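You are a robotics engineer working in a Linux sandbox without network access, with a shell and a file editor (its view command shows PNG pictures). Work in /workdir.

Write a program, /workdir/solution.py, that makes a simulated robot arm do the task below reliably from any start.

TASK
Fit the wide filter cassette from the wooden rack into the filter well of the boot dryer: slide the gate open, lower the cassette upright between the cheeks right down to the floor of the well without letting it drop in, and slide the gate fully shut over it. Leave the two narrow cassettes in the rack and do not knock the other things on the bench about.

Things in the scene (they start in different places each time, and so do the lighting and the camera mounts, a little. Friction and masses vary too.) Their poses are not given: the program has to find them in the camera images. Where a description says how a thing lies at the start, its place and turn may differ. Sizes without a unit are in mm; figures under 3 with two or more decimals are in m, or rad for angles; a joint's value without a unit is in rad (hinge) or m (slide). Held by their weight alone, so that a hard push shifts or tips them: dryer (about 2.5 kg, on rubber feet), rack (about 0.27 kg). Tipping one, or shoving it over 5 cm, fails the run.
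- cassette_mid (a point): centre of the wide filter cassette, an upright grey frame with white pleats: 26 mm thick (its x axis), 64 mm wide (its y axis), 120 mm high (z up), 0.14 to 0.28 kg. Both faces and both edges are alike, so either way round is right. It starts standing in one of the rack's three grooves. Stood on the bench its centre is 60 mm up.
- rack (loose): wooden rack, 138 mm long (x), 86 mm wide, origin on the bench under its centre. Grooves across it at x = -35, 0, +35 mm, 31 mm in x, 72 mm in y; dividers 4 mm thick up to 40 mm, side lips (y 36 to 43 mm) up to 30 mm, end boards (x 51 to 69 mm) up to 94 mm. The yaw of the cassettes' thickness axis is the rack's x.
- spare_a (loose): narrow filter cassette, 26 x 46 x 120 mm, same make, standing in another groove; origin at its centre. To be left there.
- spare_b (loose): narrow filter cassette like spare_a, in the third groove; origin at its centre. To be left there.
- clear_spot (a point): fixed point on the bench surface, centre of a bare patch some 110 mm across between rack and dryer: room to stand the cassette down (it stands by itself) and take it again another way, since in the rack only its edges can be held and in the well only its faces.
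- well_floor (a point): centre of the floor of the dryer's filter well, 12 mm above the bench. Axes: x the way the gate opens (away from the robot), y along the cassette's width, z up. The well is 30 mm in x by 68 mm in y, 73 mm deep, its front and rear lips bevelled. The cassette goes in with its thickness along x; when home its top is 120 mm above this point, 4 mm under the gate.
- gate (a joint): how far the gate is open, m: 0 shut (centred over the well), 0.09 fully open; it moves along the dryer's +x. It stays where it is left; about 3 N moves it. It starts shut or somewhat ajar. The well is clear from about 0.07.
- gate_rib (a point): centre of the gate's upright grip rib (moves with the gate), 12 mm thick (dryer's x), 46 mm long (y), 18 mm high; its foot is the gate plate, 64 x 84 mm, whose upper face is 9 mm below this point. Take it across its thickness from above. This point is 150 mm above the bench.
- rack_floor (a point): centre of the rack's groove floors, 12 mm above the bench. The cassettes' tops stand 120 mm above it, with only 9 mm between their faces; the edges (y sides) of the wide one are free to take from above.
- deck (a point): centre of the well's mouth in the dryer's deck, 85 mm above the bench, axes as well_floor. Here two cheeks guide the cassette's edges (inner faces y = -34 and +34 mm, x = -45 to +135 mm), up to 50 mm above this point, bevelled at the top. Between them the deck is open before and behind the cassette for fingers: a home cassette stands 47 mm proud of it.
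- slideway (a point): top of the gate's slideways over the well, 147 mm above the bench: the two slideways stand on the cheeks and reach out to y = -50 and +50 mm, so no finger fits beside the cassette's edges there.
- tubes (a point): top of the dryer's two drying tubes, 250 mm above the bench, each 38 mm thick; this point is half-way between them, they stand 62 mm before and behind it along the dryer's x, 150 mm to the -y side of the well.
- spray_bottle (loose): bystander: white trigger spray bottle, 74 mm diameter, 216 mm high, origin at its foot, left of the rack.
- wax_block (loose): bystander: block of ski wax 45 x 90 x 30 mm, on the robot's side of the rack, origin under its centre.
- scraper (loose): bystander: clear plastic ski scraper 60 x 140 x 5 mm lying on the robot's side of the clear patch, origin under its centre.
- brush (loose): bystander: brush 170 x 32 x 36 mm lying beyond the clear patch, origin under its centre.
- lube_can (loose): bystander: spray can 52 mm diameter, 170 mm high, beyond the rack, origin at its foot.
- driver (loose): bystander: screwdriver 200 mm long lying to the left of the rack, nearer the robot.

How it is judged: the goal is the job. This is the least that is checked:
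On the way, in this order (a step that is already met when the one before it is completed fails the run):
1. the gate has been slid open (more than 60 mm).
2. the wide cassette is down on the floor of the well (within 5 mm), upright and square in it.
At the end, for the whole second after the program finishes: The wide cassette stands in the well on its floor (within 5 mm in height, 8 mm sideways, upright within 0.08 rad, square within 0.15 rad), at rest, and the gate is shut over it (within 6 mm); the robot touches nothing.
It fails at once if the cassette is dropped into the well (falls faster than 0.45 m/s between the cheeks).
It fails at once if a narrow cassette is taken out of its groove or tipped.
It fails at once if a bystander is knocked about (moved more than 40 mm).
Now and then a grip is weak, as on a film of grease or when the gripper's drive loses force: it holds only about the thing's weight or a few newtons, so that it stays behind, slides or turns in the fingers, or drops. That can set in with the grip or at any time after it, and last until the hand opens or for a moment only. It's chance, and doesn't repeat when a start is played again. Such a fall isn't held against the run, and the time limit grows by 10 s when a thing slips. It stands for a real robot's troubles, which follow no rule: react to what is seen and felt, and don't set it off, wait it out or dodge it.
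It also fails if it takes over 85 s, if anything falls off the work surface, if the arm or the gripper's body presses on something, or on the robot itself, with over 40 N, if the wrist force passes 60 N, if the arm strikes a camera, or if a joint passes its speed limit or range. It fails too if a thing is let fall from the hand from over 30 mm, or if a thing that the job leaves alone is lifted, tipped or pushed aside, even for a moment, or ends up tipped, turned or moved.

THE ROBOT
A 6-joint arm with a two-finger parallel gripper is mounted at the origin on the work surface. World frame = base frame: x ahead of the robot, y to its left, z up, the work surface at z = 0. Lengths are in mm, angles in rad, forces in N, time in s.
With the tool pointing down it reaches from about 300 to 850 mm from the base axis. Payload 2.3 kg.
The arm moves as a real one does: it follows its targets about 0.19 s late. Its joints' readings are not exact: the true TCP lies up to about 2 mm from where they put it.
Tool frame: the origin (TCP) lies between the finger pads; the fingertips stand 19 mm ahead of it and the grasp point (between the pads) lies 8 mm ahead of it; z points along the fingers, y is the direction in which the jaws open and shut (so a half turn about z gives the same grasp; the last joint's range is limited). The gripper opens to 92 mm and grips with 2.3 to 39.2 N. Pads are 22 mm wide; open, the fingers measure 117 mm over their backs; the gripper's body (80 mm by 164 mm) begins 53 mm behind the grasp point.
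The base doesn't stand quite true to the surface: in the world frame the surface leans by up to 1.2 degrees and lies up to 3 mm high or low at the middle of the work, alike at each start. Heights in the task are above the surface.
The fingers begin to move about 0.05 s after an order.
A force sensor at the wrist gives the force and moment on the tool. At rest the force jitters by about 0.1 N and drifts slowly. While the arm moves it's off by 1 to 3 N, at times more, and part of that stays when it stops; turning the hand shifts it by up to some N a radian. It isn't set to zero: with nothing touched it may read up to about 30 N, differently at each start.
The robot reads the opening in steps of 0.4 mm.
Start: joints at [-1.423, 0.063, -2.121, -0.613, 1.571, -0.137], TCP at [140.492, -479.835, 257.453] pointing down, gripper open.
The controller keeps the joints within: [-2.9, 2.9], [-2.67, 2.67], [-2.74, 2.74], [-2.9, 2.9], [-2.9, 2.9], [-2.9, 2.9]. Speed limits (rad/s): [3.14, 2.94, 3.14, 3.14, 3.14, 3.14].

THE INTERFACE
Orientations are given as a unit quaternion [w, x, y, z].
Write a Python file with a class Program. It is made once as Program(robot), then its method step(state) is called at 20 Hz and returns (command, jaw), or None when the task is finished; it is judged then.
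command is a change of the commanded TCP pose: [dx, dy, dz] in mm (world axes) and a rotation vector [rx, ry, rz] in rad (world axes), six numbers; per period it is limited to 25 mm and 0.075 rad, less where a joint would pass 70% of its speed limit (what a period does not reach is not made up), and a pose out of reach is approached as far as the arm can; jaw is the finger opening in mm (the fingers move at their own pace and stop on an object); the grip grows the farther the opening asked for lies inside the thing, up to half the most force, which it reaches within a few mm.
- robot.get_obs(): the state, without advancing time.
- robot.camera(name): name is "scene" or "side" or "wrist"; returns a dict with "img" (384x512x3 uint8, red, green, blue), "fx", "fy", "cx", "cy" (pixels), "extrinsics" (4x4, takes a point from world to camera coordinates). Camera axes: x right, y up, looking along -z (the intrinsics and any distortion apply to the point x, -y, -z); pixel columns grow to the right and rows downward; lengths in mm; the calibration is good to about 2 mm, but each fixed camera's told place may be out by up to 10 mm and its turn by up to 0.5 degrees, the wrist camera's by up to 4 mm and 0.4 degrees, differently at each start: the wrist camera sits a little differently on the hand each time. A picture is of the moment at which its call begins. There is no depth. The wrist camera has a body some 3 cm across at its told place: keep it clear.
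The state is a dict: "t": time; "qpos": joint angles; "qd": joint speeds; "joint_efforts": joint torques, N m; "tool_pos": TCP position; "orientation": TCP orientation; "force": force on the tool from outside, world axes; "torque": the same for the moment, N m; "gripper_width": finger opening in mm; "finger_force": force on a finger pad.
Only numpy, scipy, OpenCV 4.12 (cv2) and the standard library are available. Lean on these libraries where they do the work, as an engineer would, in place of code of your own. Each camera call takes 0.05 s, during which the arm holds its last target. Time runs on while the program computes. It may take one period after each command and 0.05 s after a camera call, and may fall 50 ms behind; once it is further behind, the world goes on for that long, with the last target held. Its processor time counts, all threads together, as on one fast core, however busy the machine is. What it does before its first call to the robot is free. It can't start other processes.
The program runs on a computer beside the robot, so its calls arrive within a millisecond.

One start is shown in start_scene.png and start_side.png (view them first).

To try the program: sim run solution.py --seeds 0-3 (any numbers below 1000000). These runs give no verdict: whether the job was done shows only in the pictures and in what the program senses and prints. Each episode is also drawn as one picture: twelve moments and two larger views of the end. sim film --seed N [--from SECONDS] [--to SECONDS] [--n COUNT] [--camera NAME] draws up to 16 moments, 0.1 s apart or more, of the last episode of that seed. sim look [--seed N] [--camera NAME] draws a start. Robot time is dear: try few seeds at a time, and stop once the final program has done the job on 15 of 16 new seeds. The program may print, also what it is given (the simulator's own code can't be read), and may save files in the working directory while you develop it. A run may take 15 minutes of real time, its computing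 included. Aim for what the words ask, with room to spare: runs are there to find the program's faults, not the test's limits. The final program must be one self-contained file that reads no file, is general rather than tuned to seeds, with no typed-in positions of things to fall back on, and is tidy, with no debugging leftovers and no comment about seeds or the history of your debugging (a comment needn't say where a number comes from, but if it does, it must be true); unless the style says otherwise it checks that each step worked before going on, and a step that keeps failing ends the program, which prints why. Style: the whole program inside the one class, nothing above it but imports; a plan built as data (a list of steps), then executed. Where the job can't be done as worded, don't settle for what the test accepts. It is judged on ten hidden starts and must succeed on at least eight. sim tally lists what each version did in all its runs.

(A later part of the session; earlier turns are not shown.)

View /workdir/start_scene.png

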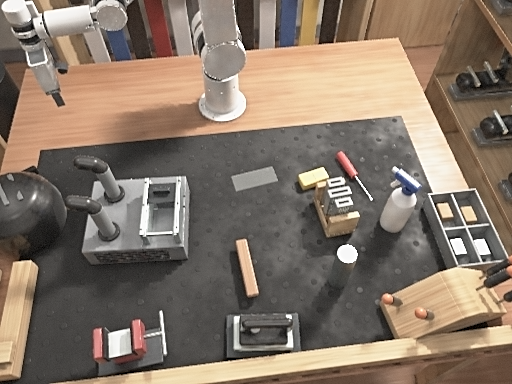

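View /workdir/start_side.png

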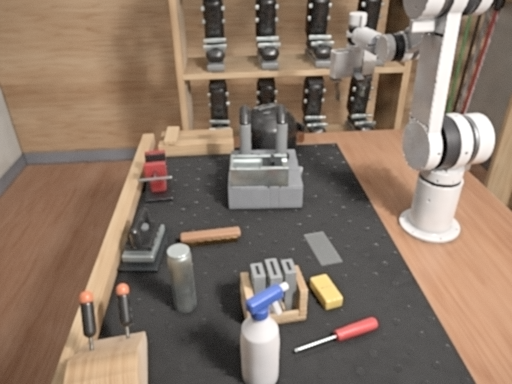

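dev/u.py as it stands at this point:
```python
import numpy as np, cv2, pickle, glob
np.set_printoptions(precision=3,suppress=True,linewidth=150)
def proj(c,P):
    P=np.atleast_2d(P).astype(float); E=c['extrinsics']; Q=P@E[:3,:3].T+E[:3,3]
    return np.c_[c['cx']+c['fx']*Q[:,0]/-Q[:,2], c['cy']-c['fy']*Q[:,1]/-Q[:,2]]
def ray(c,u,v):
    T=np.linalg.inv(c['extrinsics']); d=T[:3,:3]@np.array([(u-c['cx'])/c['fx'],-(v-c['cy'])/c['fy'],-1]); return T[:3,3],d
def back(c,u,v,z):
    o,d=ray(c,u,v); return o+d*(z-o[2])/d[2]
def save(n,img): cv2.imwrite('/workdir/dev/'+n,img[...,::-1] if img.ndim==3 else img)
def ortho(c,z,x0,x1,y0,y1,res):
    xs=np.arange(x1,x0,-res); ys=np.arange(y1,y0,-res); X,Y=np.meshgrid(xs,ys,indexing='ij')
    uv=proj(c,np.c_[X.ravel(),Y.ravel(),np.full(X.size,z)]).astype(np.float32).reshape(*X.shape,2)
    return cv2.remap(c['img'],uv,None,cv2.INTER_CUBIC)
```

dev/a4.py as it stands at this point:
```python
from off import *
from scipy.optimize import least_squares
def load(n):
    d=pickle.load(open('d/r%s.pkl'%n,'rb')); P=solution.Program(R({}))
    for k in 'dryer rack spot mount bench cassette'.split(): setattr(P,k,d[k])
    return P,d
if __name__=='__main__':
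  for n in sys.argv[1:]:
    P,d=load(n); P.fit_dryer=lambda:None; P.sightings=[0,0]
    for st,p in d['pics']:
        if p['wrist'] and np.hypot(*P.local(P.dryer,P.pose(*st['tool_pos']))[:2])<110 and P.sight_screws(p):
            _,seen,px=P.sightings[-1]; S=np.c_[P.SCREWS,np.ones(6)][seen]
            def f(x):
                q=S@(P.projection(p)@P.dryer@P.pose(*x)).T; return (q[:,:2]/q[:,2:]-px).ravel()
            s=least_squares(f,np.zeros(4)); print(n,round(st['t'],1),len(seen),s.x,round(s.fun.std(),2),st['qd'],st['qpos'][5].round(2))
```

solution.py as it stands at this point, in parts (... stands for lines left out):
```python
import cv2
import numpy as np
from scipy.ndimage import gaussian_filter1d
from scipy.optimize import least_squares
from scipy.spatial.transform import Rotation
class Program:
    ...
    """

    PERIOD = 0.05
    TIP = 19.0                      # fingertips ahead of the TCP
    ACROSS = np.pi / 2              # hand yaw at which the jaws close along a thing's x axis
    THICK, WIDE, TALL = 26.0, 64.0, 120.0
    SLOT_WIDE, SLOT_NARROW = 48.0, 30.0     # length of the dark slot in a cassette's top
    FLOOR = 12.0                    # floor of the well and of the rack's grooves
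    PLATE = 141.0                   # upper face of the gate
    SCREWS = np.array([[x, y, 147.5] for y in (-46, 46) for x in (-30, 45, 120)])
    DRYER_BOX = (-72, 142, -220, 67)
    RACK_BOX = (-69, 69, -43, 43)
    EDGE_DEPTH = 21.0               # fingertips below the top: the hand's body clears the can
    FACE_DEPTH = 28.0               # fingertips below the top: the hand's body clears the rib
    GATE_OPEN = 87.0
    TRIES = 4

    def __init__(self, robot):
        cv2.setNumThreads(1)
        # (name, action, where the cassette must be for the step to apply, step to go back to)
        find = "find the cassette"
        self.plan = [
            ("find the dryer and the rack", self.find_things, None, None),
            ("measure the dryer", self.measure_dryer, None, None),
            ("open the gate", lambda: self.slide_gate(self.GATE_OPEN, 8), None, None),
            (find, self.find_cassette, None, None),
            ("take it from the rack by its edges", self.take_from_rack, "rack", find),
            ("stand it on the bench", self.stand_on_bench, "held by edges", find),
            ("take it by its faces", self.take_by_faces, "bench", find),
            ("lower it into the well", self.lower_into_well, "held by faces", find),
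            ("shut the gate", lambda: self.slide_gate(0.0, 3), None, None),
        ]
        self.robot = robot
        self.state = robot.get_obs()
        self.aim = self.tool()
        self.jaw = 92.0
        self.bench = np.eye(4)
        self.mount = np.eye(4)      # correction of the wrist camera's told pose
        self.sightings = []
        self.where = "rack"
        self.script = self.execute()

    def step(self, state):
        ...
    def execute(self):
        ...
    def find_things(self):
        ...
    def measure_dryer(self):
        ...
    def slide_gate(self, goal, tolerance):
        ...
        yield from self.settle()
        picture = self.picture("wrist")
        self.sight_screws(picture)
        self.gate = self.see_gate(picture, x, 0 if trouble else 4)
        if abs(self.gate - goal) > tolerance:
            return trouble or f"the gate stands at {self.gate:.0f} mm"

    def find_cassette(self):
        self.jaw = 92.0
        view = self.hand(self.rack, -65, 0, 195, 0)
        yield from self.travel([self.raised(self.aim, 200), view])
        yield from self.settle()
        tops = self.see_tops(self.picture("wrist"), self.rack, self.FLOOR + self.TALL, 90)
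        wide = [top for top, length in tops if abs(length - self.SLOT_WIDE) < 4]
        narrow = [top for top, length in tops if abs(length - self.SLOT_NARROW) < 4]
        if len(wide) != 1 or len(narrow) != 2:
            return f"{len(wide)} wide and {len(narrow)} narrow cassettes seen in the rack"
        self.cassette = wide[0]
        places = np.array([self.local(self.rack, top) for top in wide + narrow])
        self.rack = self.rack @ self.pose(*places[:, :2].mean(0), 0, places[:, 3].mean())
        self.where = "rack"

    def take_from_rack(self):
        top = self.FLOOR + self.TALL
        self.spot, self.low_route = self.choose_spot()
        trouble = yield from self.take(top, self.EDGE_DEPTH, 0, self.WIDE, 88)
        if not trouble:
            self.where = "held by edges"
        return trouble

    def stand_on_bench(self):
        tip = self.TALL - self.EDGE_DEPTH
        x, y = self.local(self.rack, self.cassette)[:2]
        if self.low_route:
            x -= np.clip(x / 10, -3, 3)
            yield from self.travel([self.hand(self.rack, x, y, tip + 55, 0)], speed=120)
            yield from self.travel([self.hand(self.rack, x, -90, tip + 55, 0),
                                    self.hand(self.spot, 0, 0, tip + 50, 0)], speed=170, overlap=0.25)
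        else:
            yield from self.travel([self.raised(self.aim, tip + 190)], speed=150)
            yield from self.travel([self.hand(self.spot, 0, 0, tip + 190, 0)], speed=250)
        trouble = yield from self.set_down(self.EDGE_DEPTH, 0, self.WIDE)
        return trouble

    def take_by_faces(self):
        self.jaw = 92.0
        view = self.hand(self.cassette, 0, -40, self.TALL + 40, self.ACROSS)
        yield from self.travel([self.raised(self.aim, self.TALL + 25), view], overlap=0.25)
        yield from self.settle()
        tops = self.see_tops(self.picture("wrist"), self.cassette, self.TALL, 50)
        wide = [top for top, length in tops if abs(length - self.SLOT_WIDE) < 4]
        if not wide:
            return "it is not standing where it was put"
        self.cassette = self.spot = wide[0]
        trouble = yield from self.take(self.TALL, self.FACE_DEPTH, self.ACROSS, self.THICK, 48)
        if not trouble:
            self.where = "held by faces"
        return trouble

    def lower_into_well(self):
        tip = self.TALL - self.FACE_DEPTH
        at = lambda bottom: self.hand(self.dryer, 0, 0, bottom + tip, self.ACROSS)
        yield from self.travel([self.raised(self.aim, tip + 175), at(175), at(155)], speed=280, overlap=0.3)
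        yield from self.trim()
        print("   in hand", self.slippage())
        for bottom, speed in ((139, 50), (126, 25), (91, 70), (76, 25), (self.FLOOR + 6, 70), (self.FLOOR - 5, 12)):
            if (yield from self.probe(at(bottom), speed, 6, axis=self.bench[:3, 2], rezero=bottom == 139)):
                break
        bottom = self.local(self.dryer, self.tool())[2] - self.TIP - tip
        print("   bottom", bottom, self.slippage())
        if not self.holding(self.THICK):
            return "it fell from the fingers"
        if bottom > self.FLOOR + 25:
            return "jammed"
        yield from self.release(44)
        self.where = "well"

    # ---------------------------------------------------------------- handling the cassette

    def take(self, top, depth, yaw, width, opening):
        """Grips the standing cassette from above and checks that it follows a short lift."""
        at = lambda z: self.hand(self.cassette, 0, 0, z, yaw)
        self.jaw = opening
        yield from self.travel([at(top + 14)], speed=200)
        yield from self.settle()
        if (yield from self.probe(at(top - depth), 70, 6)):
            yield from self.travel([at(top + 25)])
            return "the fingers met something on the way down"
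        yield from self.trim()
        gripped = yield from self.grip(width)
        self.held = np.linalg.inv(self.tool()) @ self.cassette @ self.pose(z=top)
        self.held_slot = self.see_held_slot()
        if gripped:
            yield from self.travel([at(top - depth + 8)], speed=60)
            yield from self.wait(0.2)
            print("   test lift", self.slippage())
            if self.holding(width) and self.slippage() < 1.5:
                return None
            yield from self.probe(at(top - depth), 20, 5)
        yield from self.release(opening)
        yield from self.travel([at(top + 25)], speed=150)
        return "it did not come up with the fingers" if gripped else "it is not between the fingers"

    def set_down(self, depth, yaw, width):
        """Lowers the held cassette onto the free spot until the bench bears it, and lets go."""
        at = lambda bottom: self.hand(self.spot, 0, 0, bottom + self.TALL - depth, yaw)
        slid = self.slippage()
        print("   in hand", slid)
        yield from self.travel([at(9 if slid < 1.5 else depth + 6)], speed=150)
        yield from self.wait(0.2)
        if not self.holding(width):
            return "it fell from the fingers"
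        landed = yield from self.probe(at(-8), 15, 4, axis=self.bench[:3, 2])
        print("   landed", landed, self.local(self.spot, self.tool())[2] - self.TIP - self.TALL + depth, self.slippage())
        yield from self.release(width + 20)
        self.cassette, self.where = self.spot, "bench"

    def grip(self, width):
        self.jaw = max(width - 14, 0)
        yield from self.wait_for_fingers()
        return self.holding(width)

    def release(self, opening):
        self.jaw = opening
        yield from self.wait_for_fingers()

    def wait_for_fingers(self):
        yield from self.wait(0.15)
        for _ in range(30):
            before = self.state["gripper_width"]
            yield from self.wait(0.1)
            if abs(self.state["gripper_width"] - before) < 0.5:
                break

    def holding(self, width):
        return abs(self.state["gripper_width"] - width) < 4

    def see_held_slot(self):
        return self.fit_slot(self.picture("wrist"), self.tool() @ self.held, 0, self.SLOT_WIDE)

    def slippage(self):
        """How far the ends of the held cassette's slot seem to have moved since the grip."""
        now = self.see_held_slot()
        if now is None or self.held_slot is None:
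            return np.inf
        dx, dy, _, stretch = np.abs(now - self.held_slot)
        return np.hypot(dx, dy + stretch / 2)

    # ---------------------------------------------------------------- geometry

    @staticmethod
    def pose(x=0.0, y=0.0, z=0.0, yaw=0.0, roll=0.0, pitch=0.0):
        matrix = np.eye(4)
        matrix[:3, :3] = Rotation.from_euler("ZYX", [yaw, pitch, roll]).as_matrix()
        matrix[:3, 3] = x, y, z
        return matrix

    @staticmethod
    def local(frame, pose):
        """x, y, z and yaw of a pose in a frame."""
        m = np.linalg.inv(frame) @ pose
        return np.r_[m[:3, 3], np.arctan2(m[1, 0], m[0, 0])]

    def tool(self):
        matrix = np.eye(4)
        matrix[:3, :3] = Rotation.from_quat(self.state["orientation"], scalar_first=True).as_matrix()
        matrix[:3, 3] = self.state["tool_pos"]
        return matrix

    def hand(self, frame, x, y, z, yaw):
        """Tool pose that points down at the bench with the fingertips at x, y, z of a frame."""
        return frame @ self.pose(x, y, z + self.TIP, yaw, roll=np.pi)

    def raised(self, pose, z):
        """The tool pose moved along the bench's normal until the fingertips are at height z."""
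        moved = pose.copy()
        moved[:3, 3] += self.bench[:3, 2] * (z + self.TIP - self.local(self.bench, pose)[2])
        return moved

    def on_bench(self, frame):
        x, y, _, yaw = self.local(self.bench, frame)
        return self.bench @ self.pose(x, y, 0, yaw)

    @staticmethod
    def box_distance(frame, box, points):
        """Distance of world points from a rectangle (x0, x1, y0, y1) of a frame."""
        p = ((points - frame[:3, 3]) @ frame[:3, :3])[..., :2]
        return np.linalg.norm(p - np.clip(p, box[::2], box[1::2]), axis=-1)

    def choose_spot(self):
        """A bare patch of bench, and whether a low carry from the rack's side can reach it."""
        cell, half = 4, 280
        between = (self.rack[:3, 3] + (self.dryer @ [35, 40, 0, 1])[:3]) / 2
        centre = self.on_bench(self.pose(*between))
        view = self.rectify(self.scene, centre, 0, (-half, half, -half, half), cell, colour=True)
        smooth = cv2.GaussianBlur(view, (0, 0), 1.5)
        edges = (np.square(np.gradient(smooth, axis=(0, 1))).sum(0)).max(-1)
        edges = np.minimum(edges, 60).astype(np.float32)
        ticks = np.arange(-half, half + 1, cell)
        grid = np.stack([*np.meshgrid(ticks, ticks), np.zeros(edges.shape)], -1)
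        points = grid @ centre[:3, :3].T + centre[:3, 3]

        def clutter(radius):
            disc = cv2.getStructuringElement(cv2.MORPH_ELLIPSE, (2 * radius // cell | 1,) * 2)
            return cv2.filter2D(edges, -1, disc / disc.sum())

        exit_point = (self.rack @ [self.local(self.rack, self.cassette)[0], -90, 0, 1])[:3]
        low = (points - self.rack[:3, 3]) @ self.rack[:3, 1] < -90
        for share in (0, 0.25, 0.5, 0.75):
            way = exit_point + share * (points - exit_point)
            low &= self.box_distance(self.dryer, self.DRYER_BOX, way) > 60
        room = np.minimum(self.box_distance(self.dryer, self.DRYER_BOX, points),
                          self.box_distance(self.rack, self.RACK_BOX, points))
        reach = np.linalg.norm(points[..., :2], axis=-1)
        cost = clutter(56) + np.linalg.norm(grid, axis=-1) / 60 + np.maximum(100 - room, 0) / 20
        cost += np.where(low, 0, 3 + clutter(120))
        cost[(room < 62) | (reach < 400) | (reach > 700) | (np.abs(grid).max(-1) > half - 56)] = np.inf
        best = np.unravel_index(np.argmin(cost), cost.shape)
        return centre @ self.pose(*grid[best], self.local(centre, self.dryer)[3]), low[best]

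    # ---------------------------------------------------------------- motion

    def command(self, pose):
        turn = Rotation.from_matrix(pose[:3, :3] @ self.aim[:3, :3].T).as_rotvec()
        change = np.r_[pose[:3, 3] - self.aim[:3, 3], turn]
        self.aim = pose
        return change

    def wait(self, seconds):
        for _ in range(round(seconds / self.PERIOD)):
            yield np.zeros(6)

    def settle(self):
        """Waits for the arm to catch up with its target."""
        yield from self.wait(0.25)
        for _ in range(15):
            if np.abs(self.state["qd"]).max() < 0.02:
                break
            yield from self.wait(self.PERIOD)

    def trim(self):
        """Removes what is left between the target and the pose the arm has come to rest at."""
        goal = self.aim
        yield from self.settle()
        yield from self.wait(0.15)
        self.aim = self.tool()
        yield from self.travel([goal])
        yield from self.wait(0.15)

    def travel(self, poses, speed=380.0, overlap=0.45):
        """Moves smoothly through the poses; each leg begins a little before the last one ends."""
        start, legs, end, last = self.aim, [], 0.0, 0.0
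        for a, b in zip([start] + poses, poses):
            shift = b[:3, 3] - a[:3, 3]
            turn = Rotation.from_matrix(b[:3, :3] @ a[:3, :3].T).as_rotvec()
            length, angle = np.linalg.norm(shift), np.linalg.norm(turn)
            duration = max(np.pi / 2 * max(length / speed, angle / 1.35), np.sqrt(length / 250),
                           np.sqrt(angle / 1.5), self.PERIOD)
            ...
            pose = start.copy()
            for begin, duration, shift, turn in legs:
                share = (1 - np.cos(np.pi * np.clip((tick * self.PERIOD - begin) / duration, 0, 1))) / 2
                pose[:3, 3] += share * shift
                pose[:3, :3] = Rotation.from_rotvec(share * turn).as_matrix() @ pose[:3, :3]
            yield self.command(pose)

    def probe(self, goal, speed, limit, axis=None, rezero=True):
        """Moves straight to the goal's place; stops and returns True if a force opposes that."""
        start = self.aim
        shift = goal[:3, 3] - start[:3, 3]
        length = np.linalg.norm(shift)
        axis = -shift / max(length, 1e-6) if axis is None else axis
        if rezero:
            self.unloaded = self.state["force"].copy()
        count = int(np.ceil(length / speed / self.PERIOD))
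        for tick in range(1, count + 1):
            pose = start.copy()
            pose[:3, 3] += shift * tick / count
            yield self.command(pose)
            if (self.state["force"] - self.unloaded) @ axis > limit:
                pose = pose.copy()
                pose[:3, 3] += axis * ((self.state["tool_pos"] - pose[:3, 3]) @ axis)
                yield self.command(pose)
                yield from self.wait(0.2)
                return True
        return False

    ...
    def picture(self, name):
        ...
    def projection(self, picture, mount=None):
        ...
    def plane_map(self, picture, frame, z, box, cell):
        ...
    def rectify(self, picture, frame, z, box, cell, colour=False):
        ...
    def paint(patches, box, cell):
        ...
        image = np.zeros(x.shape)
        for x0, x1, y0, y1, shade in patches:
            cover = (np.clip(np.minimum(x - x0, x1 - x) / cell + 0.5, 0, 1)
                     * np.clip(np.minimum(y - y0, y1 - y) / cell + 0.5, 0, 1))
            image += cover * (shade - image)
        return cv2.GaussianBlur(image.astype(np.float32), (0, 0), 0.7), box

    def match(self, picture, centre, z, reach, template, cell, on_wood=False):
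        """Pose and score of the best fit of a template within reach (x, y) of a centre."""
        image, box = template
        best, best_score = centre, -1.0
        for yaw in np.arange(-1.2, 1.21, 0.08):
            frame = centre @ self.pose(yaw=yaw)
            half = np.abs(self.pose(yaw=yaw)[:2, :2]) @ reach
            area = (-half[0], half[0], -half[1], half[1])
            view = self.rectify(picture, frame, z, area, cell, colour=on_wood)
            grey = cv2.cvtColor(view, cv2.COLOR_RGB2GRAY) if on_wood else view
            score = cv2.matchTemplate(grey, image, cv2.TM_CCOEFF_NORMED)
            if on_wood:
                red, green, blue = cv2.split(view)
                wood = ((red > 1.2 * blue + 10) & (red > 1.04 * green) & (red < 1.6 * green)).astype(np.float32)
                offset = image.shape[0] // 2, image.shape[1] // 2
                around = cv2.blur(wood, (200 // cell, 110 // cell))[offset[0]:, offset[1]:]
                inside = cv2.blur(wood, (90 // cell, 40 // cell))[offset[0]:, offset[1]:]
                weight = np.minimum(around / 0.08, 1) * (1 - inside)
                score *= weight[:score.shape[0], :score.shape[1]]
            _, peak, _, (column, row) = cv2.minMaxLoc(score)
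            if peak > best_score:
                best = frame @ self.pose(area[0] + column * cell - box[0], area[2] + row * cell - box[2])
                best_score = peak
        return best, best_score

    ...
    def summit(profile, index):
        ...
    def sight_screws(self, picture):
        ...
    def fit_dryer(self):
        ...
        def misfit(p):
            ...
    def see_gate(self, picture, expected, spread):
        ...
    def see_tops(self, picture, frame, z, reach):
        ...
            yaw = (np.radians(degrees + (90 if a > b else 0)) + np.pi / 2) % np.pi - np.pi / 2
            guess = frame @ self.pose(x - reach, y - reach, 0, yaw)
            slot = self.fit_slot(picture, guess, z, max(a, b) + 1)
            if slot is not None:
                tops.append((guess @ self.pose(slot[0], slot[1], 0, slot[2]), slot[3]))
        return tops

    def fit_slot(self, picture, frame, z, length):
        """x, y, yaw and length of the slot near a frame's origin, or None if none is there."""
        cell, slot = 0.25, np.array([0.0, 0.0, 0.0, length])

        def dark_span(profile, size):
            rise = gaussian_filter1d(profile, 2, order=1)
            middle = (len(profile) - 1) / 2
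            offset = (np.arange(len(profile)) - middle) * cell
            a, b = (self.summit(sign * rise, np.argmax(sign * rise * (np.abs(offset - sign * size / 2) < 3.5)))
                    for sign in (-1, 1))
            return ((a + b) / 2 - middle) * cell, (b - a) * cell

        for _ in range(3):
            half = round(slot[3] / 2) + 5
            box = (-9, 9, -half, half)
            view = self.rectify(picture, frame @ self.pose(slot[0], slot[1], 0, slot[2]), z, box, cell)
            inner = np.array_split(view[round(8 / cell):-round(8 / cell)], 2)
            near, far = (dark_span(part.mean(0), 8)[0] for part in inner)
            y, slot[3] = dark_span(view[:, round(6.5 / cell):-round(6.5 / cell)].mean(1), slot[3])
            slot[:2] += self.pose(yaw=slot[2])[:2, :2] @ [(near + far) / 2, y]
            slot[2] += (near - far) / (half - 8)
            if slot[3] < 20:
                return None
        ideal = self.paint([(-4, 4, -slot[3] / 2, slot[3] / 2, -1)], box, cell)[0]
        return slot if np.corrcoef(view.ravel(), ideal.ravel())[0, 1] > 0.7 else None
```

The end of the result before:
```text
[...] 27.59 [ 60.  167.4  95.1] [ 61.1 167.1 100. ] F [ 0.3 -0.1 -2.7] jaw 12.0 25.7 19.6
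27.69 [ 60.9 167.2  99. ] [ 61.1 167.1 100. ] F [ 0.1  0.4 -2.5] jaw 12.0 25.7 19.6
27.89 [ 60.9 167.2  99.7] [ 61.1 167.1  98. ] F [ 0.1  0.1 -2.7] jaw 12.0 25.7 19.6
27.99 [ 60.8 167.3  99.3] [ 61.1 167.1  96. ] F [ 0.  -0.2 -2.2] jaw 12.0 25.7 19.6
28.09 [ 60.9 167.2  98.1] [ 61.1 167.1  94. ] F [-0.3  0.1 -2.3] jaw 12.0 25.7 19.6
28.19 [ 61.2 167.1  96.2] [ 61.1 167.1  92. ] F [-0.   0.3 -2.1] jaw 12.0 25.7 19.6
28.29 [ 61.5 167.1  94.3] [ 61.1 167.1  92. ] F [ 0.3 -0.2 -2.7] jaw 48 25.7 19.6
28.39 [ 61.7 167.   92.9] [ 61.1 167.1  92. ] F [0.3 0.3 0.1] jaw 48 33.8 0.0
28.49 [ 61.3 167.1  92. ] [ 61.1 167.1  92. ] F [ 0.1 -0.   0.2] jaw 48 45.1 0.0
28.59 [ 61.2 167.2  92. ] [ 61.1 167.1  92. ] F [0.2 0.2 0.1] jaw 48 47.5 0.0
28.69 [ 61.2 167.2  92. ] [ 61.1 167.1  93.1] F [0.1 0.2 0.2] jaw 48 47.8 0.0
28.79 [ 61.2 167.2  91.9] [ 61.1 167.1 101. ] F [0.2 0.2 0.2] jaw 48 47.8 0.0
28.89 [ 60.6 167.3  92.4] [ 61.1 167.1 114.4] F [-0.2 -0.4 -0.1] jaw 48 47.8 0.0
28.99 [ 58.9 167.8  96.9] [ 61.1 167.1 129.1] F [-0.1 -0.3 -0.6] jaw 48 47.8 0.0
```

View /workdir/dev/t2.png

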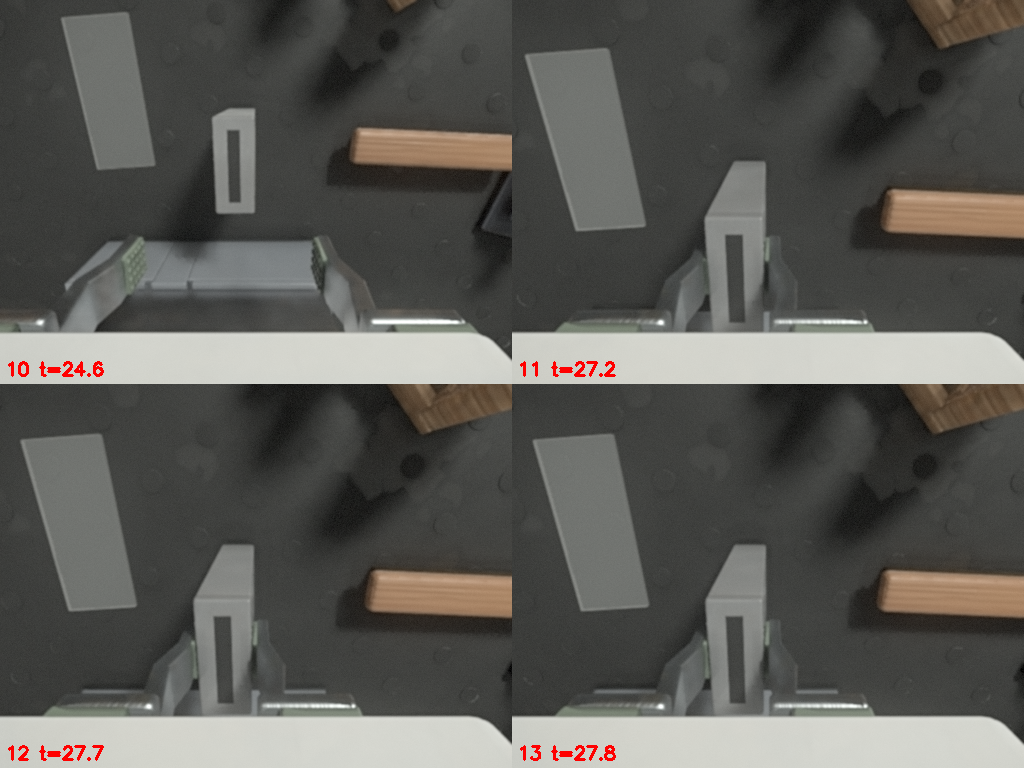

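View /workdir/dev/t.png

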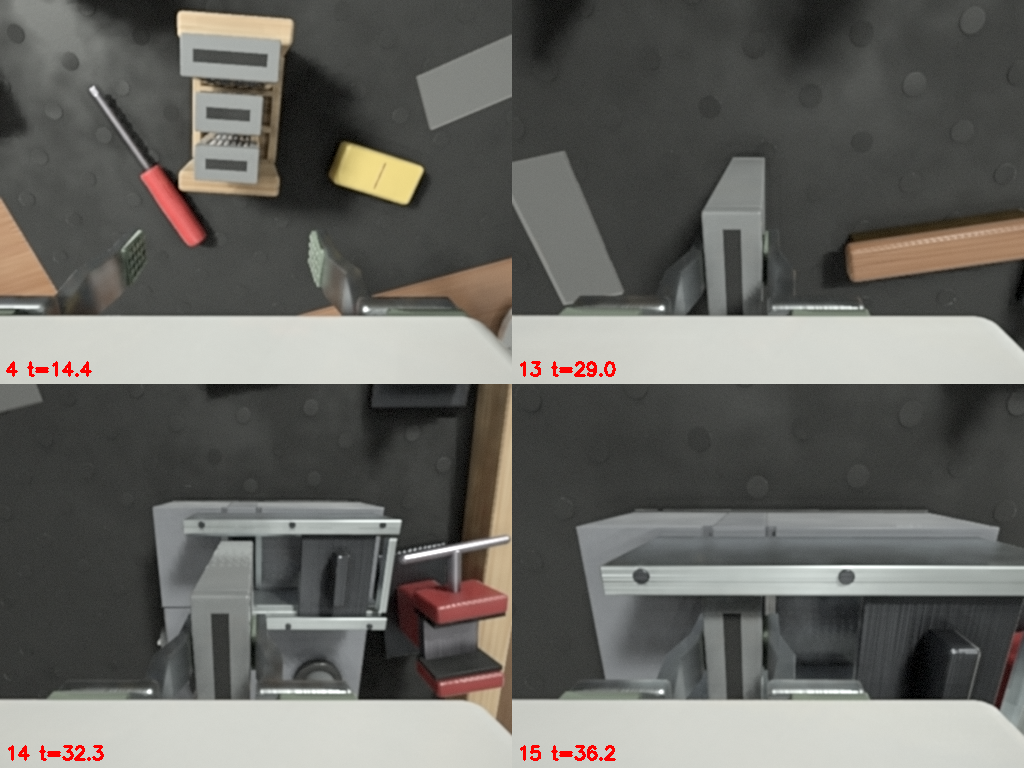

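```bash
cd /workdir/dev; cat > kin.py <<'E'
from u import *
from scipy.optimize import least_squares
from scipy.spatial.transform import Rotation as Rot
L=[x[0] for n in (0,2,5,7,10) for x in pickle.load(open('d/r%d.pkl'%n,'rb'))['L'][::10]]
Q=np.array([s['qpos'] for s in L]); Pp=np.array([s['tool_pos'] for s in L])
def fk(q,p):
    h,a,b,c,d,off=p; q=np.atleast_2d(q)
    t2=q[:,1]; t3=t2-q[:,2]; t4=t3+q[:,3]
    r4=a*np.sin(t2)+b*np.sin(t3); z4=h+a*np.cos(t2)+b*np.cos(t3)
    r5=r4+c*np.sin(t4); z5=z4+c*np.cos(t4)
    r=r5+d*np.cos(t4)*np.sin(q[:,4]); z=z5-d*np.sin(t4)*np.sin(q[:,4])
    return r,z,r4,z4,r5,z5
def res(x):
    r,z=fk(Q,x[:6])[:2]; off=x[5]+x[6]*np.cos(Q[:,4])
    return (np.c_[r*np.cos(Q[:,0])-off*np.sin(Q[:,0]),r*np.sin(Q[:,0])+off*np.cos(Q[:,0]),z]-Pp).ravel()
s=least_squares(res,[270,400,350,100,230,68,0]); print(s.x,s.fun.std())
for r in (430,480,520,600):
  for lean,z,dx in ((-35,20,-25),(55,85,0),(35,20,25),(-55,85,0),(-45,85,0)):
    b=np.radians(lean)
    def f(q):
        o=fk([0,*q,np.pi/2],s.x[:6]); return [o[0][0]-r-dx,o[1][0]-z,(q[0]-q[1]+q[2]-np.pi/2-b)*100]
    q=least_squares(f,[.2,-2,-.8]).x; print(r,lean,q,np.ravel(fk([0,*q,np.pi/2],s.x[:6])[2:]))
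E
python3 kin.py; cp d/lying0.pkl d/rL.pkl; python3 -c "
from u import *
d=pickle.load(open('d/lying0.pkl','rb'))
a=[cv2.resize(p['img'][y:y+130,x:x+170],None,fx=4,fy=4,interpolation=cv2.INTER_CUBIC) for (s,p),(x,y) in zip(d['pics'][-3:],[(320,210),(190,130),(220,180)])]
save('t.png',np.hstack(a))"
```

View /workdir/dev/t.png

```text
[ 276.99  366.79  319.21  211.04  201.84   68.3  -201.84] 3.808588987523465e-12
430 -35 [ 1.61  -2.432 -3.082] [116.355  64.29  289.229 185.338]
430 55 [ 0.65  -1.58   0.301] [474.29  373.645 595.338 200.771]
430 35 [ 0.641 -1.907 -0.366] [397.897 306.385 570.771 185.338]
430 -55 [ 1.626 -2.287 -3.302] [143.615  27.897 264.662 200.771]
430 -45 [ 1.503 -2.434 -3.151] [138.05   78.495 287.278 227.722]
480 -35 [ 1.469 -2.344 -2.853] [166.355  64.29  339.229 185.338]
480 55 [ 0.762 -1.365  0.403] [524.29  373.645 645.338 200.771]
480 35 [ 0.725 -1.721 -0.264] [447.897 306.385 620.771 185.338]
480 -55 [ 1.518 -2.195 -3.102] [193.615  27.897 314.662 200.771]
480 -45 [ 1.377 -2.333 -2.925] [188.05   78.495 337.278 227.722]
520 -35 [ 1.388 -2.258 -2.686] [206.355  64.29  379.229 185.338]
520 55 [ 0.862 -1.17   0.499] [564.29  373.645 685.338 200.771]
520 35 [ 0.799 -1.56  -0.178] [487.897 306.385 660.771 185.338]
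520 -55 [ 1.456 -2.108 -2.953] [233.615  27.897 354.662 200.771]
520 -45 [ 1.31  -2.239 -2.763] [228.05   78.495 377.278 227.722]
600 -35 [ 1.296 -2.056 -2.392] [286.355  64.29  459.229 185.338]
600 55 [ 1.126 -0.639  0.767] [644.29  373.645 765.338 200.771]
600 35 [ 0.971 -1.19   0.02 ] [567.897 306.385 740.771 185.338]
600 -55 [ 1.388 -1.901 -2.679] [313.615  27.897 434.662 200.771]
600 -45 [ 1.242 -2.022 -2.479] [308.05   78.495 457.278 227.722]
```

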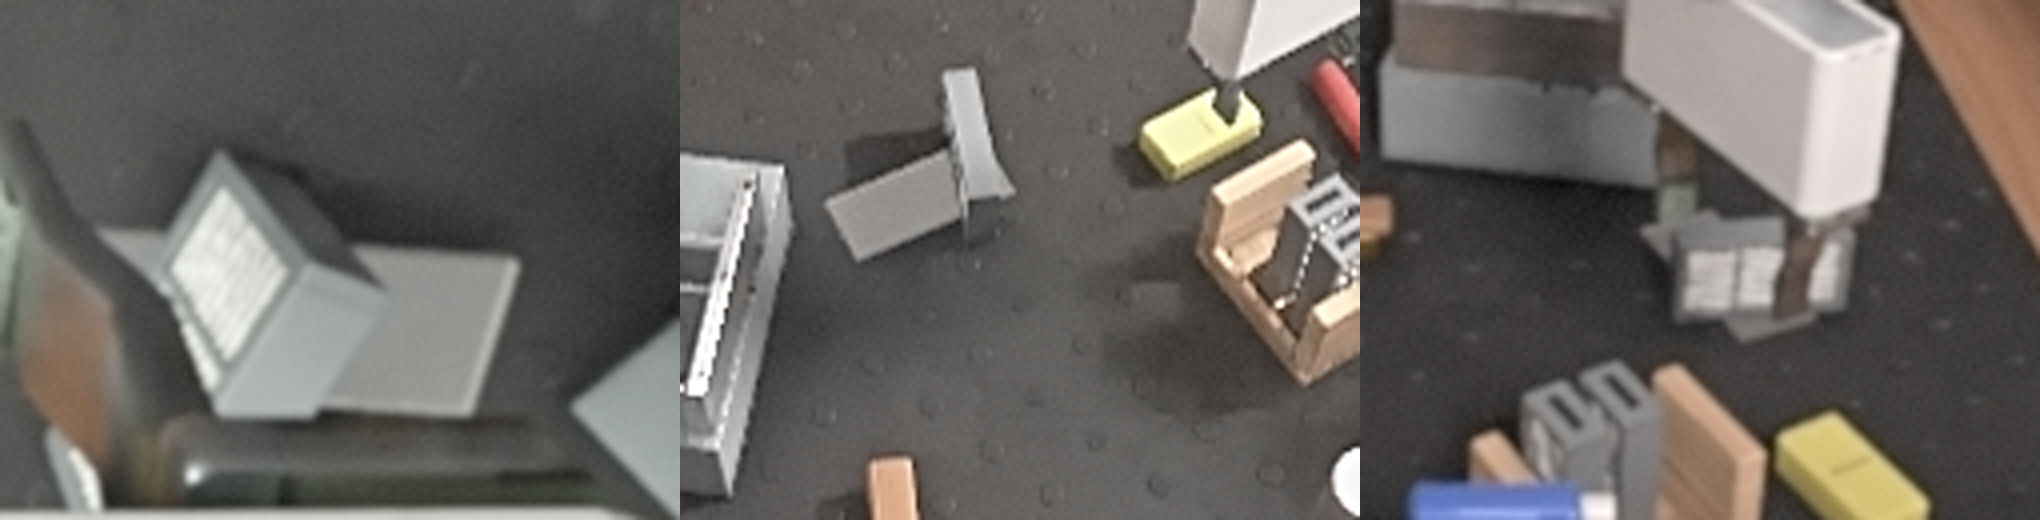

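```bash
cd /workdir/dev; cp ../solution.py v1.py; python3 - <<'E'
s=open('../solution.py').read()
def rep(a,b):
    global s
    assert a in s,a
    s=s.replace(a,b)
def between(a,b,new):
    global s
    i=s.index(a); j=s.index(b,i); s=s[:i]+new+s[j:]
between("        # (name, action, where","        self.robot = robot",'''        # (name, action, where the cassette must be for the step to apply, step to go back to)
        search = "search for the cassette"
        self.plan = [
            ("find the dryer and the rack", self.find_things, None, None),
            ("measure the dryer", self.measure_dryer, None, None),
            ("open the gate", lambda: self.slide_gate(self.GATE_OPEN, 8), None, None),
            (search, self.search, "lost", search),
            ("stand the fallen cassette up", self.stand_up, "lying", search),
            ("take the cassette from the rack", self.take_from_rack, "in the rack", search),
            ("stand it on the bench", self.stand_on_bench, "held by edges", search),
            ("take it by its faces", self.take_by_faces, "standing", search),
            ("lower it into the well", self.lower_into_well, "held by faces", search),
            ("see that it is home", self.check_home, "in the well", search),
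            ("shut the gate", lambda: self.slide_gate(0.0, 3), None, None),
        ]
''')
rep('''        self.where = "rack"
        self.script''','''        self.grooves_known = False
        self.where = "in the rack"
        self.script''')
rep('''    GATE_OPEN = 87.0
''','''    GATE_OPEN = 87.0
    SLIP = 1.5                      # shift of the held cassette that counts as a slip
    LEAN = np.radians(20)           # of the hand toward a fallen cassette's top
''')
rep("    FLOOR = 12.0 ","    DECK = 85.0\n    FLOOR = 12.0 ")
between("    def find_cassette","    def grip(",'''    def take_from_rack(self):
        top = self.FLOOR + self.TALL
        self.jaw = 92.0
        yield from self.travel([self.raised(self.aim, 200), self.hand(self.rack, -55, 0, 200, 0)])
        yield from self.settle()
        picture = self.picture("wrist")
        tops = self.see_tops(picture, self.rack, top, 95)
        if not self.grooves_known:
            if len(tops) != 3:
                self.rack = self.rack if not tops else tops[0][0]
                return f"{len(tops)} cassettes seen in the rack"
            places = np.array([self.local(self.rack, frame) for frame, _ in tops])
            centre = self.rack @ self.pose(*places[:, :2].mean(0), 0, places[:, 3].mean())
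            span = np.ptp([self.local(centre, frame)[0] for frame, _ in tops])
            self.rack = self.rescaled(picture, centre, top, span / 70)
            self.grooves_known = True
            tops = self.see_tops(picture, self.rack, top, 95)
        wide = [frame for frame, length in tops if abs(length - self.SLOT_WIDE) < 3]
        if len(wide) != 1:
            self.where = "lost"
            return "the wide cassette is not standing in the rack"
        self.cassette = wide[0] @ self.pose(z=self.FLOOR)
        self.spot, self.low_route = self.choose_spot()
        trouble = yield from self.take(self.EDGE_DEPTH, 0, self.WIDE, 88)
        if trouble:
            return trouble
        x, y = self.local(self.rack, self.cassette)[:2]
        clear = self.rack @ self.pose(x - np.clip(x / 12, -3, 3), y, 55)
        yield from self.travel([self.carried(self.cassette, 30), self.carried(clear)], speed=120)
        yield from self.wait(0.15)
        if self.slipped():
            yield from self.travel([self.carried(self.cassette, 35)], speed=120)
            yield from self.set_down(self.cassette, "in the rack")
            return "it slipped in the fingers"
        self.where = "held by edges"

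    def stand_on_bench(self):
        if self.low_route:
            x = self.local(self.rack, self.aim)[0]
            yield from self.travel([self.carried(self.rack @ self.pose(x, -90), 55),
                                    self.carried(self.spot, 50)], speed=170, overlap=0.2)
        else:
            yield from self.travel([self.raised(self.aim, 190 + self.TALL - self.EDGE_DEPTH),
                                    self.carried(self.spot, 190)], speed=220, overlap=0.2)
        return (yield from self.set_down(self.spot, "standing"))

    def take_by_faces(self):
        self.jaw = 92.0
        bearing = np.arctan2(self.cassette[1, 3], self.cassette[0, 3])
        if np.cos(self.local(np.eye(4), self.cassette)[3] - bearing + 0.9) < 0:
            self.cassette = self.cassette @ self.pose(yaw=np.pi)
        above = max(self.local(self.bench, self.cassette)[2] + self.TALL + 30, 172)
        view = self.raised(self.hand(self.cassette, 0, -40, 0, self.ACROSS), above)
        yield from self.travel([self.raised(self.aim, above), view], overlap=0.3)
        yield from self.settle()
        seen = self.see_wide(self.picture("wrist"), self.cassette, 60)
        if seen is None:
            self.where = "lost"
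            return "it is not standing where it was left"
        self.cassette = seen
        trouble = yield from self.take(self.FACE_DEPTH, self.ACROSS, self.THICK, 48)
        if trouble:
            return trouble
        yield from self.travel([self.raised(self.carried(self.cassette), 175 + self.TALL - self.FACE_DEPTH)],
                               speed=280)
        if self.slipped():
            yield from self.set_down(self.cassette, "standing")
            return "it slipped in the fingers"
        self.where = "held by faces"

    def lower_into_well(self):
        at = lambda bottom: self.carried(self.dryer, bottom)
        yield from self.travel([at(175)], speed=280)
        yield from self.trim()
        slid = self.FACE_DEPTH if self.slipped() else 0
        legs = [(140, 70), (127, 30), (91, 70), (76, 30), (self.FLOOR + 6, 70), (self.FLOOR - 8, 12)]
        if slid:
            legs = [(self.FLOOR + slid, 40), (self.FLOOR - 8, 15)]
        landed, self.unloaded = False, self.state["force"]
        for bottom, speed in legs:
            if landed or not self.holding(self.THICK):
                break
            landed = yield from self.probe(at(bottom), speed, 6, rezero=False)
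        if not self.holding(self.THICK):
            yield from self.let_go("lost")
            return "it fell from the fingers"
        bottom = self.local(self.dryer, self.tool() @ self.held)[2]
        if not landed or bottom > self.FLOOR + self.FACE_DEPTH:
            yield from self.travel([at(175)], speed=120)
            yield from self.travel([self.carried(self.spot, 175)], speed=250)
            yield from self.set_down(self.spot, "standing")
            return f"it stopped {bottom - self.FLOOR:.0f} mm above the floor"
        yield from self.let_go("in the well")

    def check_home(self):
        view = self.hand(self.dryer, 10, -35, 185, self.ACROSS)
        yield from self.travel([self.raised(self.aim, max(178, self.height())), view], overlap=0.3)
        self.jaw = 92.0
        yield from self.settle()
        picture = self.picture("wrist")
        seen = self.see_wide(picture, self.dryer @ self.pose(z=self.FLOOR), 45)
        if seen is None or np.abs(self.local(self.dryer, seen)[[0, 1, 3]] / (6, 6, 0.15)).max() > 1:
            self.where = "lost"
            return "its top is not where a seated cassette's is"

    def search(self):
        """Looks down on where the cassette was last known to be, and then on the bench around."""
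        self.jaw = 92.0
        for centre in (self.on_bench(self.last_known), self.spot, self.dryer):
            x, y, _, _ = self.local(self.bench, centre)
            centre = self.bench @ self.pose(x, y, 0, np.arctan2(centre[1, 3], centre[0, 3]))
            view = self.hand(centre, -20, 0, 290, 0.5)
            yield from self.travel([self.raised(self.aim, max(self.height(), 260)), view], overlap=0.3)
            yield from self.settle()
            picture = self.picture("wrist")
            for floor in (self.FLOOR / 2, self.DECK):
                seen = self.see_wide(picture, centre @ self.pose(z=floor), 220, tolerance=4)
                if seen is None:
                    continue
                self.cassette = seen
                if floor == self.DECK:
                    self.where = "standing"
                elif self.box_distance(self.rack, self.RACK_BOX, seen[:3, 3]) == 0:
                    self.where = "in the rack"
                elif self.box_distance(self.dryer, self.DRYER_BOX, seen[:3, 3]) == 0:
                    self.where = "in the well"
                else:
                    self.cassette, self.where = self.on_bench(seen), "standing"
                return None
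            self.lying = self.see_lying(picture, centre, 200)
            if self.lying:
                self.where = "lying"
                return None
        return "it is nowhere to be seen upright or lying level"

    def stand_up(self):
        """Grips the fallen cassette near its top, turns it upright and stands it on a free spot."""
        self.where = "lost"
        frame, height, width = self.lying
        bearing = np.arctan2(frame[1, 3], frame[0, 3])
        if np.cos(self.local(np.eye(4), frame)[3] - bearing) < 0:
            frame = frame @ self.pose(yaw=np.pi)
        yield from self.travel([self.raised(self.hand(frame, 140, 0, 0, 0), max(230, frame[2, 3] + 130))])
        yield from self.settle()
        if self.slot_shows(self.picture("wrist"), frame, height, width):
            frame = frame @ self.pose(yaw=np.pi)

        # The frame's x axis now runs from the top to the bottom. The last joint cannot point the
        # hand straight back at the base; the closing jaws make up the rest of such a turn.
        frame = frame @ self.pose(x=-36)
        first_joint = bearing - 0.15
        turn = (self.local(np.eye(4), frame)[3] - first_joint + np.pi) % (2 * np.pi) - np.pi
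        frame = frame @ self.pose(yaw=np.clip(turn, -2.72, 2.72) - turn)
        grasp = frame @ self.pose(z=max(height - 20, 19), pitch=-self.LEAN) @ self.pose(z=8, roll=np.pi)
        if not self.hand_fits(grasp):
            return "it lies where the hand does not fit"
        above = self.raised(grasp, max(190, frame[2, 3] + 110))
        half_turned = lambda pose: self.raised(self.hand(frame, 0, 0, 0, -np.clip(turn, -2.72, 2.72) / 2), pose)
        self.jaw = min(width + 30, 92)
        yield from self.travel([half_turned(230), above], overlap=0.5)
        yield from self.travel([self.raised(grasp, self.local(self.bench, frame)[2] + height + 15)], speed=200)
        yield from self.settle()
        blocked = yield from self.probe(grasp, 40, 6)
        if blocked or not (yield from self.grip(width)):
            yield from self.release(92)
            self.last_known = frame
            return "the fingers did not close on it"
        standing = frame @ self.pose(36 + self.TALL / 2, 0, height / 2, pitch=-np.pi / 2)
        self.held, self.held_slot, self.held_width = np.linalg.inv(grasp) @ standing, None, width
        self.spot, _ = self.choose_spot(leaning=True)
        x, y, _, _ = self.local(self.bench, self.spot)
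        goal = self.bench @ self.pose(x, y, 0, np.arctan2(self.spot[1, 3], self.spot[0, 3]))
        level = goal @ self.pose(z=200, pitch=-self.LEAN) @ self.pose(roll=np.pi)
        yield from self.travel([above], speed=150)
        yield from self.travel([level])
        yield from self.travel([self.carried(goal, 35)])
        trouble = yield from self.set_down(goal, "standing")
        yield from self.travel([self.aim @ self.pose(z=-60), self.hand(goal, 40, 0, 200, 0)], overlap=0.3)
        if width == self.THICK:
            self.cassette = goal @ self.pose(yaw=-np.pi / 2)
        return trouble

    # ---------------------------------------------------------------- handling the cassette

    def take(self, depth, yaw, width, opening):
        """Grips the standing cassette from above and checks that it follows a short lift."""
        at = lambda z: self.hand(self.cassette, 0, 0, self.TALL + z, yaw)
        self.last_known = self.cassette
        self.jaw = opening
        yield from self.travel([at(14)], speed=200)
        yield from self.settle()
        if (yield from self.probe(at(-depth), 70, 6)):
            yield from self.travel([at(25)])
            return "the fingers met something on the way down"
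        yield from self.trim()
        gripped = yield from self.grip(width)
        self.held, self.held_width = np.linalg.inv(at(-depth)) @ self.cassette, width
        self.held_slot = self.see_held_slot()
        if gripped:
            yield from self.travel([at(8 - depth)], speed=60)
            yield from self.wait(0.2)
            if not self.slipped():
                return None
            yield from self.probe(at(-depth), 20, 5)
            yield from self.wait(0.2)
        yield from self.release(opening)
        yield from self.travel([at(25)], speed=150)
        return "it did not come up with the fingers" if gripped else "it is not between the fingers"

    def carried(self, frame, z=0.0):
        """Tool pose that holds the cassette's foot at height z over a frame."""
        return frame @ self.pose(z=z) @ np.linalg.inv(self.held)

    def set_down(self, frame, where):
        """Lowers the held cassette onto a frame until its weight is borne, and lets go."""
        if self.holding(self.held_width):
            yield from self.travel([self.carried(frame, 32)], speed=200)
            if self.held_slot is not None and not self.slipped():
                yield from self.travel([self.carried(frame, 8)], speed=120)
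            yield from self.wait(0.2)
        landed = self.holding(self.held_width) and (yield from self.probe(self.carried(frame, -8), 15, 4))
        kept = landed and self.holding(self.held_width)
        yield from self.let_go(where if kept else "lost")
        self.cassette = frame
        return None if kept else "it fell from the fingers"

    def let_go(self, where):
        self.where = where
        yield from self.release(self.held_width + 20)

''')
between("    def see_held_slot","    # ---------------------------------------------------------------- geometry",'''    def see_held_slot(self):
        """A plan of the held cassette's top, from its middle to the side nearer the camera."""
        box = (-11, 11, 0, 30) if self.held_width == self.THICK else (-10, 10, -29, 29)
        picture = self.picture("wrist")
        return self.rectify(picture, self.tool() @ self.held, self.TALL, box, 0.25)

    def slipped(self):
        """Whether the cassette has left the fingers or moved in them since it was gripped."""
        if not self.holding(self.held_width):
            return True
        margin = 12
        score = cv2.matchTemplate(self.outline(self.see_held_slot()),
                                  self.outline(self.held_slot)[margin:-margin, margin:-margin], cv2.TM_CCOEFF_NORMED)
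        _, peak, _, place = cv2.minMaxLoc(score)
        print("   slip", round(peak, 2), np.subtract(place, margin) * 0.25)
        return peak < 0.5 or np.linalg.norm(np.subtract(place, margin)) * 0.25 > self.SLIP

    @staticmethod
    def outline(view):
        """Keeps the sharp edges of a view and drops its shading."""
        view = np.log(view + 10)
        return cv2.GaussianBlur(view, (0, 0), 2) - cv2.GaussianBlur(view, (0, 0), 6)

''')
rep('''    def holding(self, width):
        return abs(self.state["gripper_width"] - width) < 4
''','''    def holding(self, width):
        held = abs(self.state["gripper_width"] - width) < 4
        if held:
            self.last_known = self.tool()
        return held
''')
rep('''    def on_bench(''','''    def height(self):
        """Of the fingertips' target above the bench."""
        return self.local(self.bench, self.aim)[2] - self.TIP

    def on_bench(''')
between("    def choose_spot","        cell, half",'''    def hand_fits(self, pose):
        """Whether the open hand and its camera are clear of the dryer and the rack at a tool pose."""
        body = [(x, y, z) for x in (-40, 0, 40) for y in (-82, -40, 0, 40, 82) for z in (-45, -100)]
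        points = np.array(body + [(0, -58, 15), (0, 58, 15), (100, 18, -120)]) @ pose[:3, :3].T + pose[:3, 3]
        heights = (points - self.bench[:3, 3]) @ self.bench[:3, 2]
        solids = [(self.dryer, self.DRYER_BOX, self.DECK), (self.dryer, (-45, 135, -50, 50), 148),
                  (self.dryer, (-60, 130, -260, -125), 250), (self.rack, self.RACK_BOX, self.FLOOR + self.TALL)]
        return not any(np.any((self.box_distance(frame, box, points) < 2) & (heights < top + 2))
                       for frame, box, top in solids)

    def choose_spot(self, leaning=False):
        """A bare patch of bench, and whether a low carry from the rack's side can reach it.

        For a hand that will be leaning outward, the bench beyond the patch must be open as well.
        """
''')
between("        room = np.minimum(","        best = np.unravel",'''        reach = np.linalg.norm(points[..., :2], axis=-1)
        room_at = lambda p: np.minimum(self.box_distance(self.dryer, self.DRYER_BOX, p),
                                       self.box_distance(self.rack, self.RACK_BOX, p))
        room = room_at(points)
        cost = clutter(56) + np.linalg.norm(grid, axis=-1) / 60 + np.maximum(100 - room, 0) / 20
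        cost += np.where(low, 0, 3 + clutter(120))
        if leaning:
            for beyond in (50, 100, 150):
                cost += np.maximum(92 - room_at(points * (1 + beyond / reach[..., None])), 0)
        unfit = (room < 62) | (reach < 400) | (reach > (545 if leaning else 700))
        cost[unfit | (np.abs(grid).max(-1) > half - 56)] = np.inf
''')
rep("def probe(self, goal, speed, limit, axis=None, rezero=True):","def probe(self, goal, speed, limit, rezero=True):")
rep("axis = -shift / max(length, 1e-6) if axis is None else axis","axis = -shift / max(length, 1e-6)")
rep('''    def fit_slot(''','''    def see_wide(self, picture, floor, reach, tolerance=2.5):
        """Frame of the wide cassette if it stands at the level of a frame, otherwise None."""
        for frame, length in self.see_tops(picture, floor, self.TALL, reach):
            if abs(length - self.SLOT_WIDE) < tolerance:
                return frame

    def rescaled(self, picture, frame, z, scale):
        """Corrects a frame for the height at which a thing, seen at level z, looks so much larger."""
        eye = np.linalg.inv(self.mount @ picture["told"])[:3, 3]
        moved = frame.copy()
        moved[:3, 3] += (eye - (frame @ [0, 0, z, 1])[:3]) * np.clip(1 - 1 / scale, -0.03, 0.03)
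        return moved

    def see_lying(self, picture, centre, reach):
        """Frame (x along its length), height and width of the fallen cassette, or None."""
        best, best_score = None, 0.4
        for height, width in ((self.THICK, self.WIDE), (self.WIDE, self.THICK)):
            patches = [(-60, 60, -width / 2, width / 2, 1)]
            template = self.paint(patches, (-68, 68, -width / 2 - 9, width / 2 + 9), 2)
            frame, score = self.match(picture, centre, height, (reach, reach), template, 2, turn=1.6)
            print("   lying", height, round(score, 2), self.local(centre, frame))
            if score > best_score:
                best, best_score = (frame, height, width), score
        return best

    def slot_shows(self, picture, frame, height, width):
        """Whether the end of the lying cassette that faces the frame's +x has the slot."""
        end = frame @ self.pose(self.TALL / 2, 0, height / 2, pitch=np.pi / 2)
        end = end @ self.pose(yaw=0 if width == self.WIDE else np.pi / 2)
        template = self.paint([(-4, 4, -24, 24, -1)], (-10, 10, -29, 29), 1)[0]
        score = cv2.matchTemplate(self.rectify(picture, end, 0, (-17, 17, -36, 36), 1), template, cv2.TM_CCOEFF_NORMED)
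        print("   end", score.max())
        return score.max() > 0.55

    def fit_slot(''')
rep("cell, on_wood=False):","cell, turn=1.2, on_wood=False):")
rep("np.arange(-1.2, 1.21, 0.08)","np.arange(-turn, turn + 0.01, 0.08)")
between("        ideal = self.paint","zzzz" if 0 else "        return slot if","""        inside = view[round(8 / cell):-round(8 / cell), round(7 / cell):-round(7 / cell)]
        rim = round(2.5 / cell)
        borders = [view[:rim, 20:-20], view[-rim:, 20:-20], view[:, :rim], view[:, -rim:]]
        contrast = np.array([np.median(border) for border in borders]) - np.median(inside)
        ideal = self.paint([(-4, 4, -slot[3] / 2, slot[3] / 2, -1)], box, cell)[0]
        self.dbg = (contrast.min() / contrast.max(), np.corrcoef(view.ravel(), ideal.ravel())[0, 1], slot[3])
        if contrast.min() < 0.35 * contrast.max():
            return None
""")
open('../solution.py','w').write(s)
E
cat > a6.py <<'E'
from a4 import *
for n in range(11):
    P,d=load(n); f=P.fit_slot; out=[]
    def ff(*a):
        P.dbg=None; r=f(*a)
        if P.dbg: out.append(('OK' if r is not None else 'no',)+tuple(round(float(x),2) for x in P.dbg))
        return r
    P.fit_slot=ff
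    for st,p in d['pics']:
        if p['wrist'] and st['gripper_width']>85 and np.hypot(*P.local(P.rack,P.pose(*st['tool_pos']))[:2])<110:
            P.see_tops(p,P.rack,132,95); break
    print(n,out)
E
python3 a6.py
```

```text
0 [('OK', 0.97, 0.98, 29.61), ('OK', 0.98, 0.98, 29.74), ('OK', 0.96, 0.98, 47.81)]
1 [('no', -0.12, 0.3, 35.22), ('OK', 0.96, 0.98, 29.96), ('OK', 0.95, 0.98, 30.02), ('OK', 0.97, 0.98, 48.49), ('no', 0.39, 0.3, 30.01)]
2 [('no', 0.06, 0.4, 29.24), ('OK', 0.98, 0.98, 29.49), ('OK', 0.98, 0.98, 29.33), ('no', 0.05, 0.41, 25.51), ('OK', 0.57, 0.83, 42.6), ('OK', 0.95, 0.98, 47.59)]
3 [('OK', 0.98, 0.97, 29.46), ('OK', 0.98, 0.97, 29.65), ('OK', 0.97, 0.98, 48.2)]
4 [('no', 0.0, 0.48, 52.01), ('OK', 0.98, 0.98, 29.49), ('OK', 0.98, 0.98, 29.76), ('no', -0.47, 0.52, 42.84), ('OK', 0.96, 0.98, 47.8)]
5 [('OK', 0.98, 0.98, 29.76), ('OK', 0.98, 0.97, 29.64), ('OK', 0.46, 0.72, 21.02), ('OK', 0.97, 0.98, 48.08), ('no', 0.04, 0.34, 30.48), ('no', 0.01, 0.42, 30.47)]
6 [('no', -0.02, 0.67, 36.59), ('OK', 0.84, 0.97, 29.86), ('OK', 0.98, 0.98, 29.62), ('OK', 0.83, 0.97, 48.0), ('no', 0.01, 0.37, 42.39), ('no', 0.05, 0.37, 34.26)]
7 [('OK', 0.97, 0.98, 30.03), ('OK', 0.96, 0.98, 30.2), ('OK', 0.96, 0.98, 48.7)]
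8 [('OK', 0.98, 0.97, 29.29), ('OK', 0.91, 0.96, 29.17), ('OK', 0.49, 0.83, 34.84), ('OK', 0.93, 0.97, 47.22), ('no', -0.08, 0.73, 52.45)]
9 [('no', -0.11, 0.28, 22.27), ('OK', 0.99, 0.98, 29.7), ('OK', 0.88, 0.97, 29.16), ('OK', 0.9, 0.98, 47.62)]
10 [('OK', 0.92, 0.98, 30.06), ('OK', 0.7, 0.91, 29.75), ('no', 0.16, 0.68, 32.72), ('OK', 0.93, 0.98, 48.38), ('no', 0.49, 0.48, 21.45), ('no', 0.08, 0.14, 41.34)]
```

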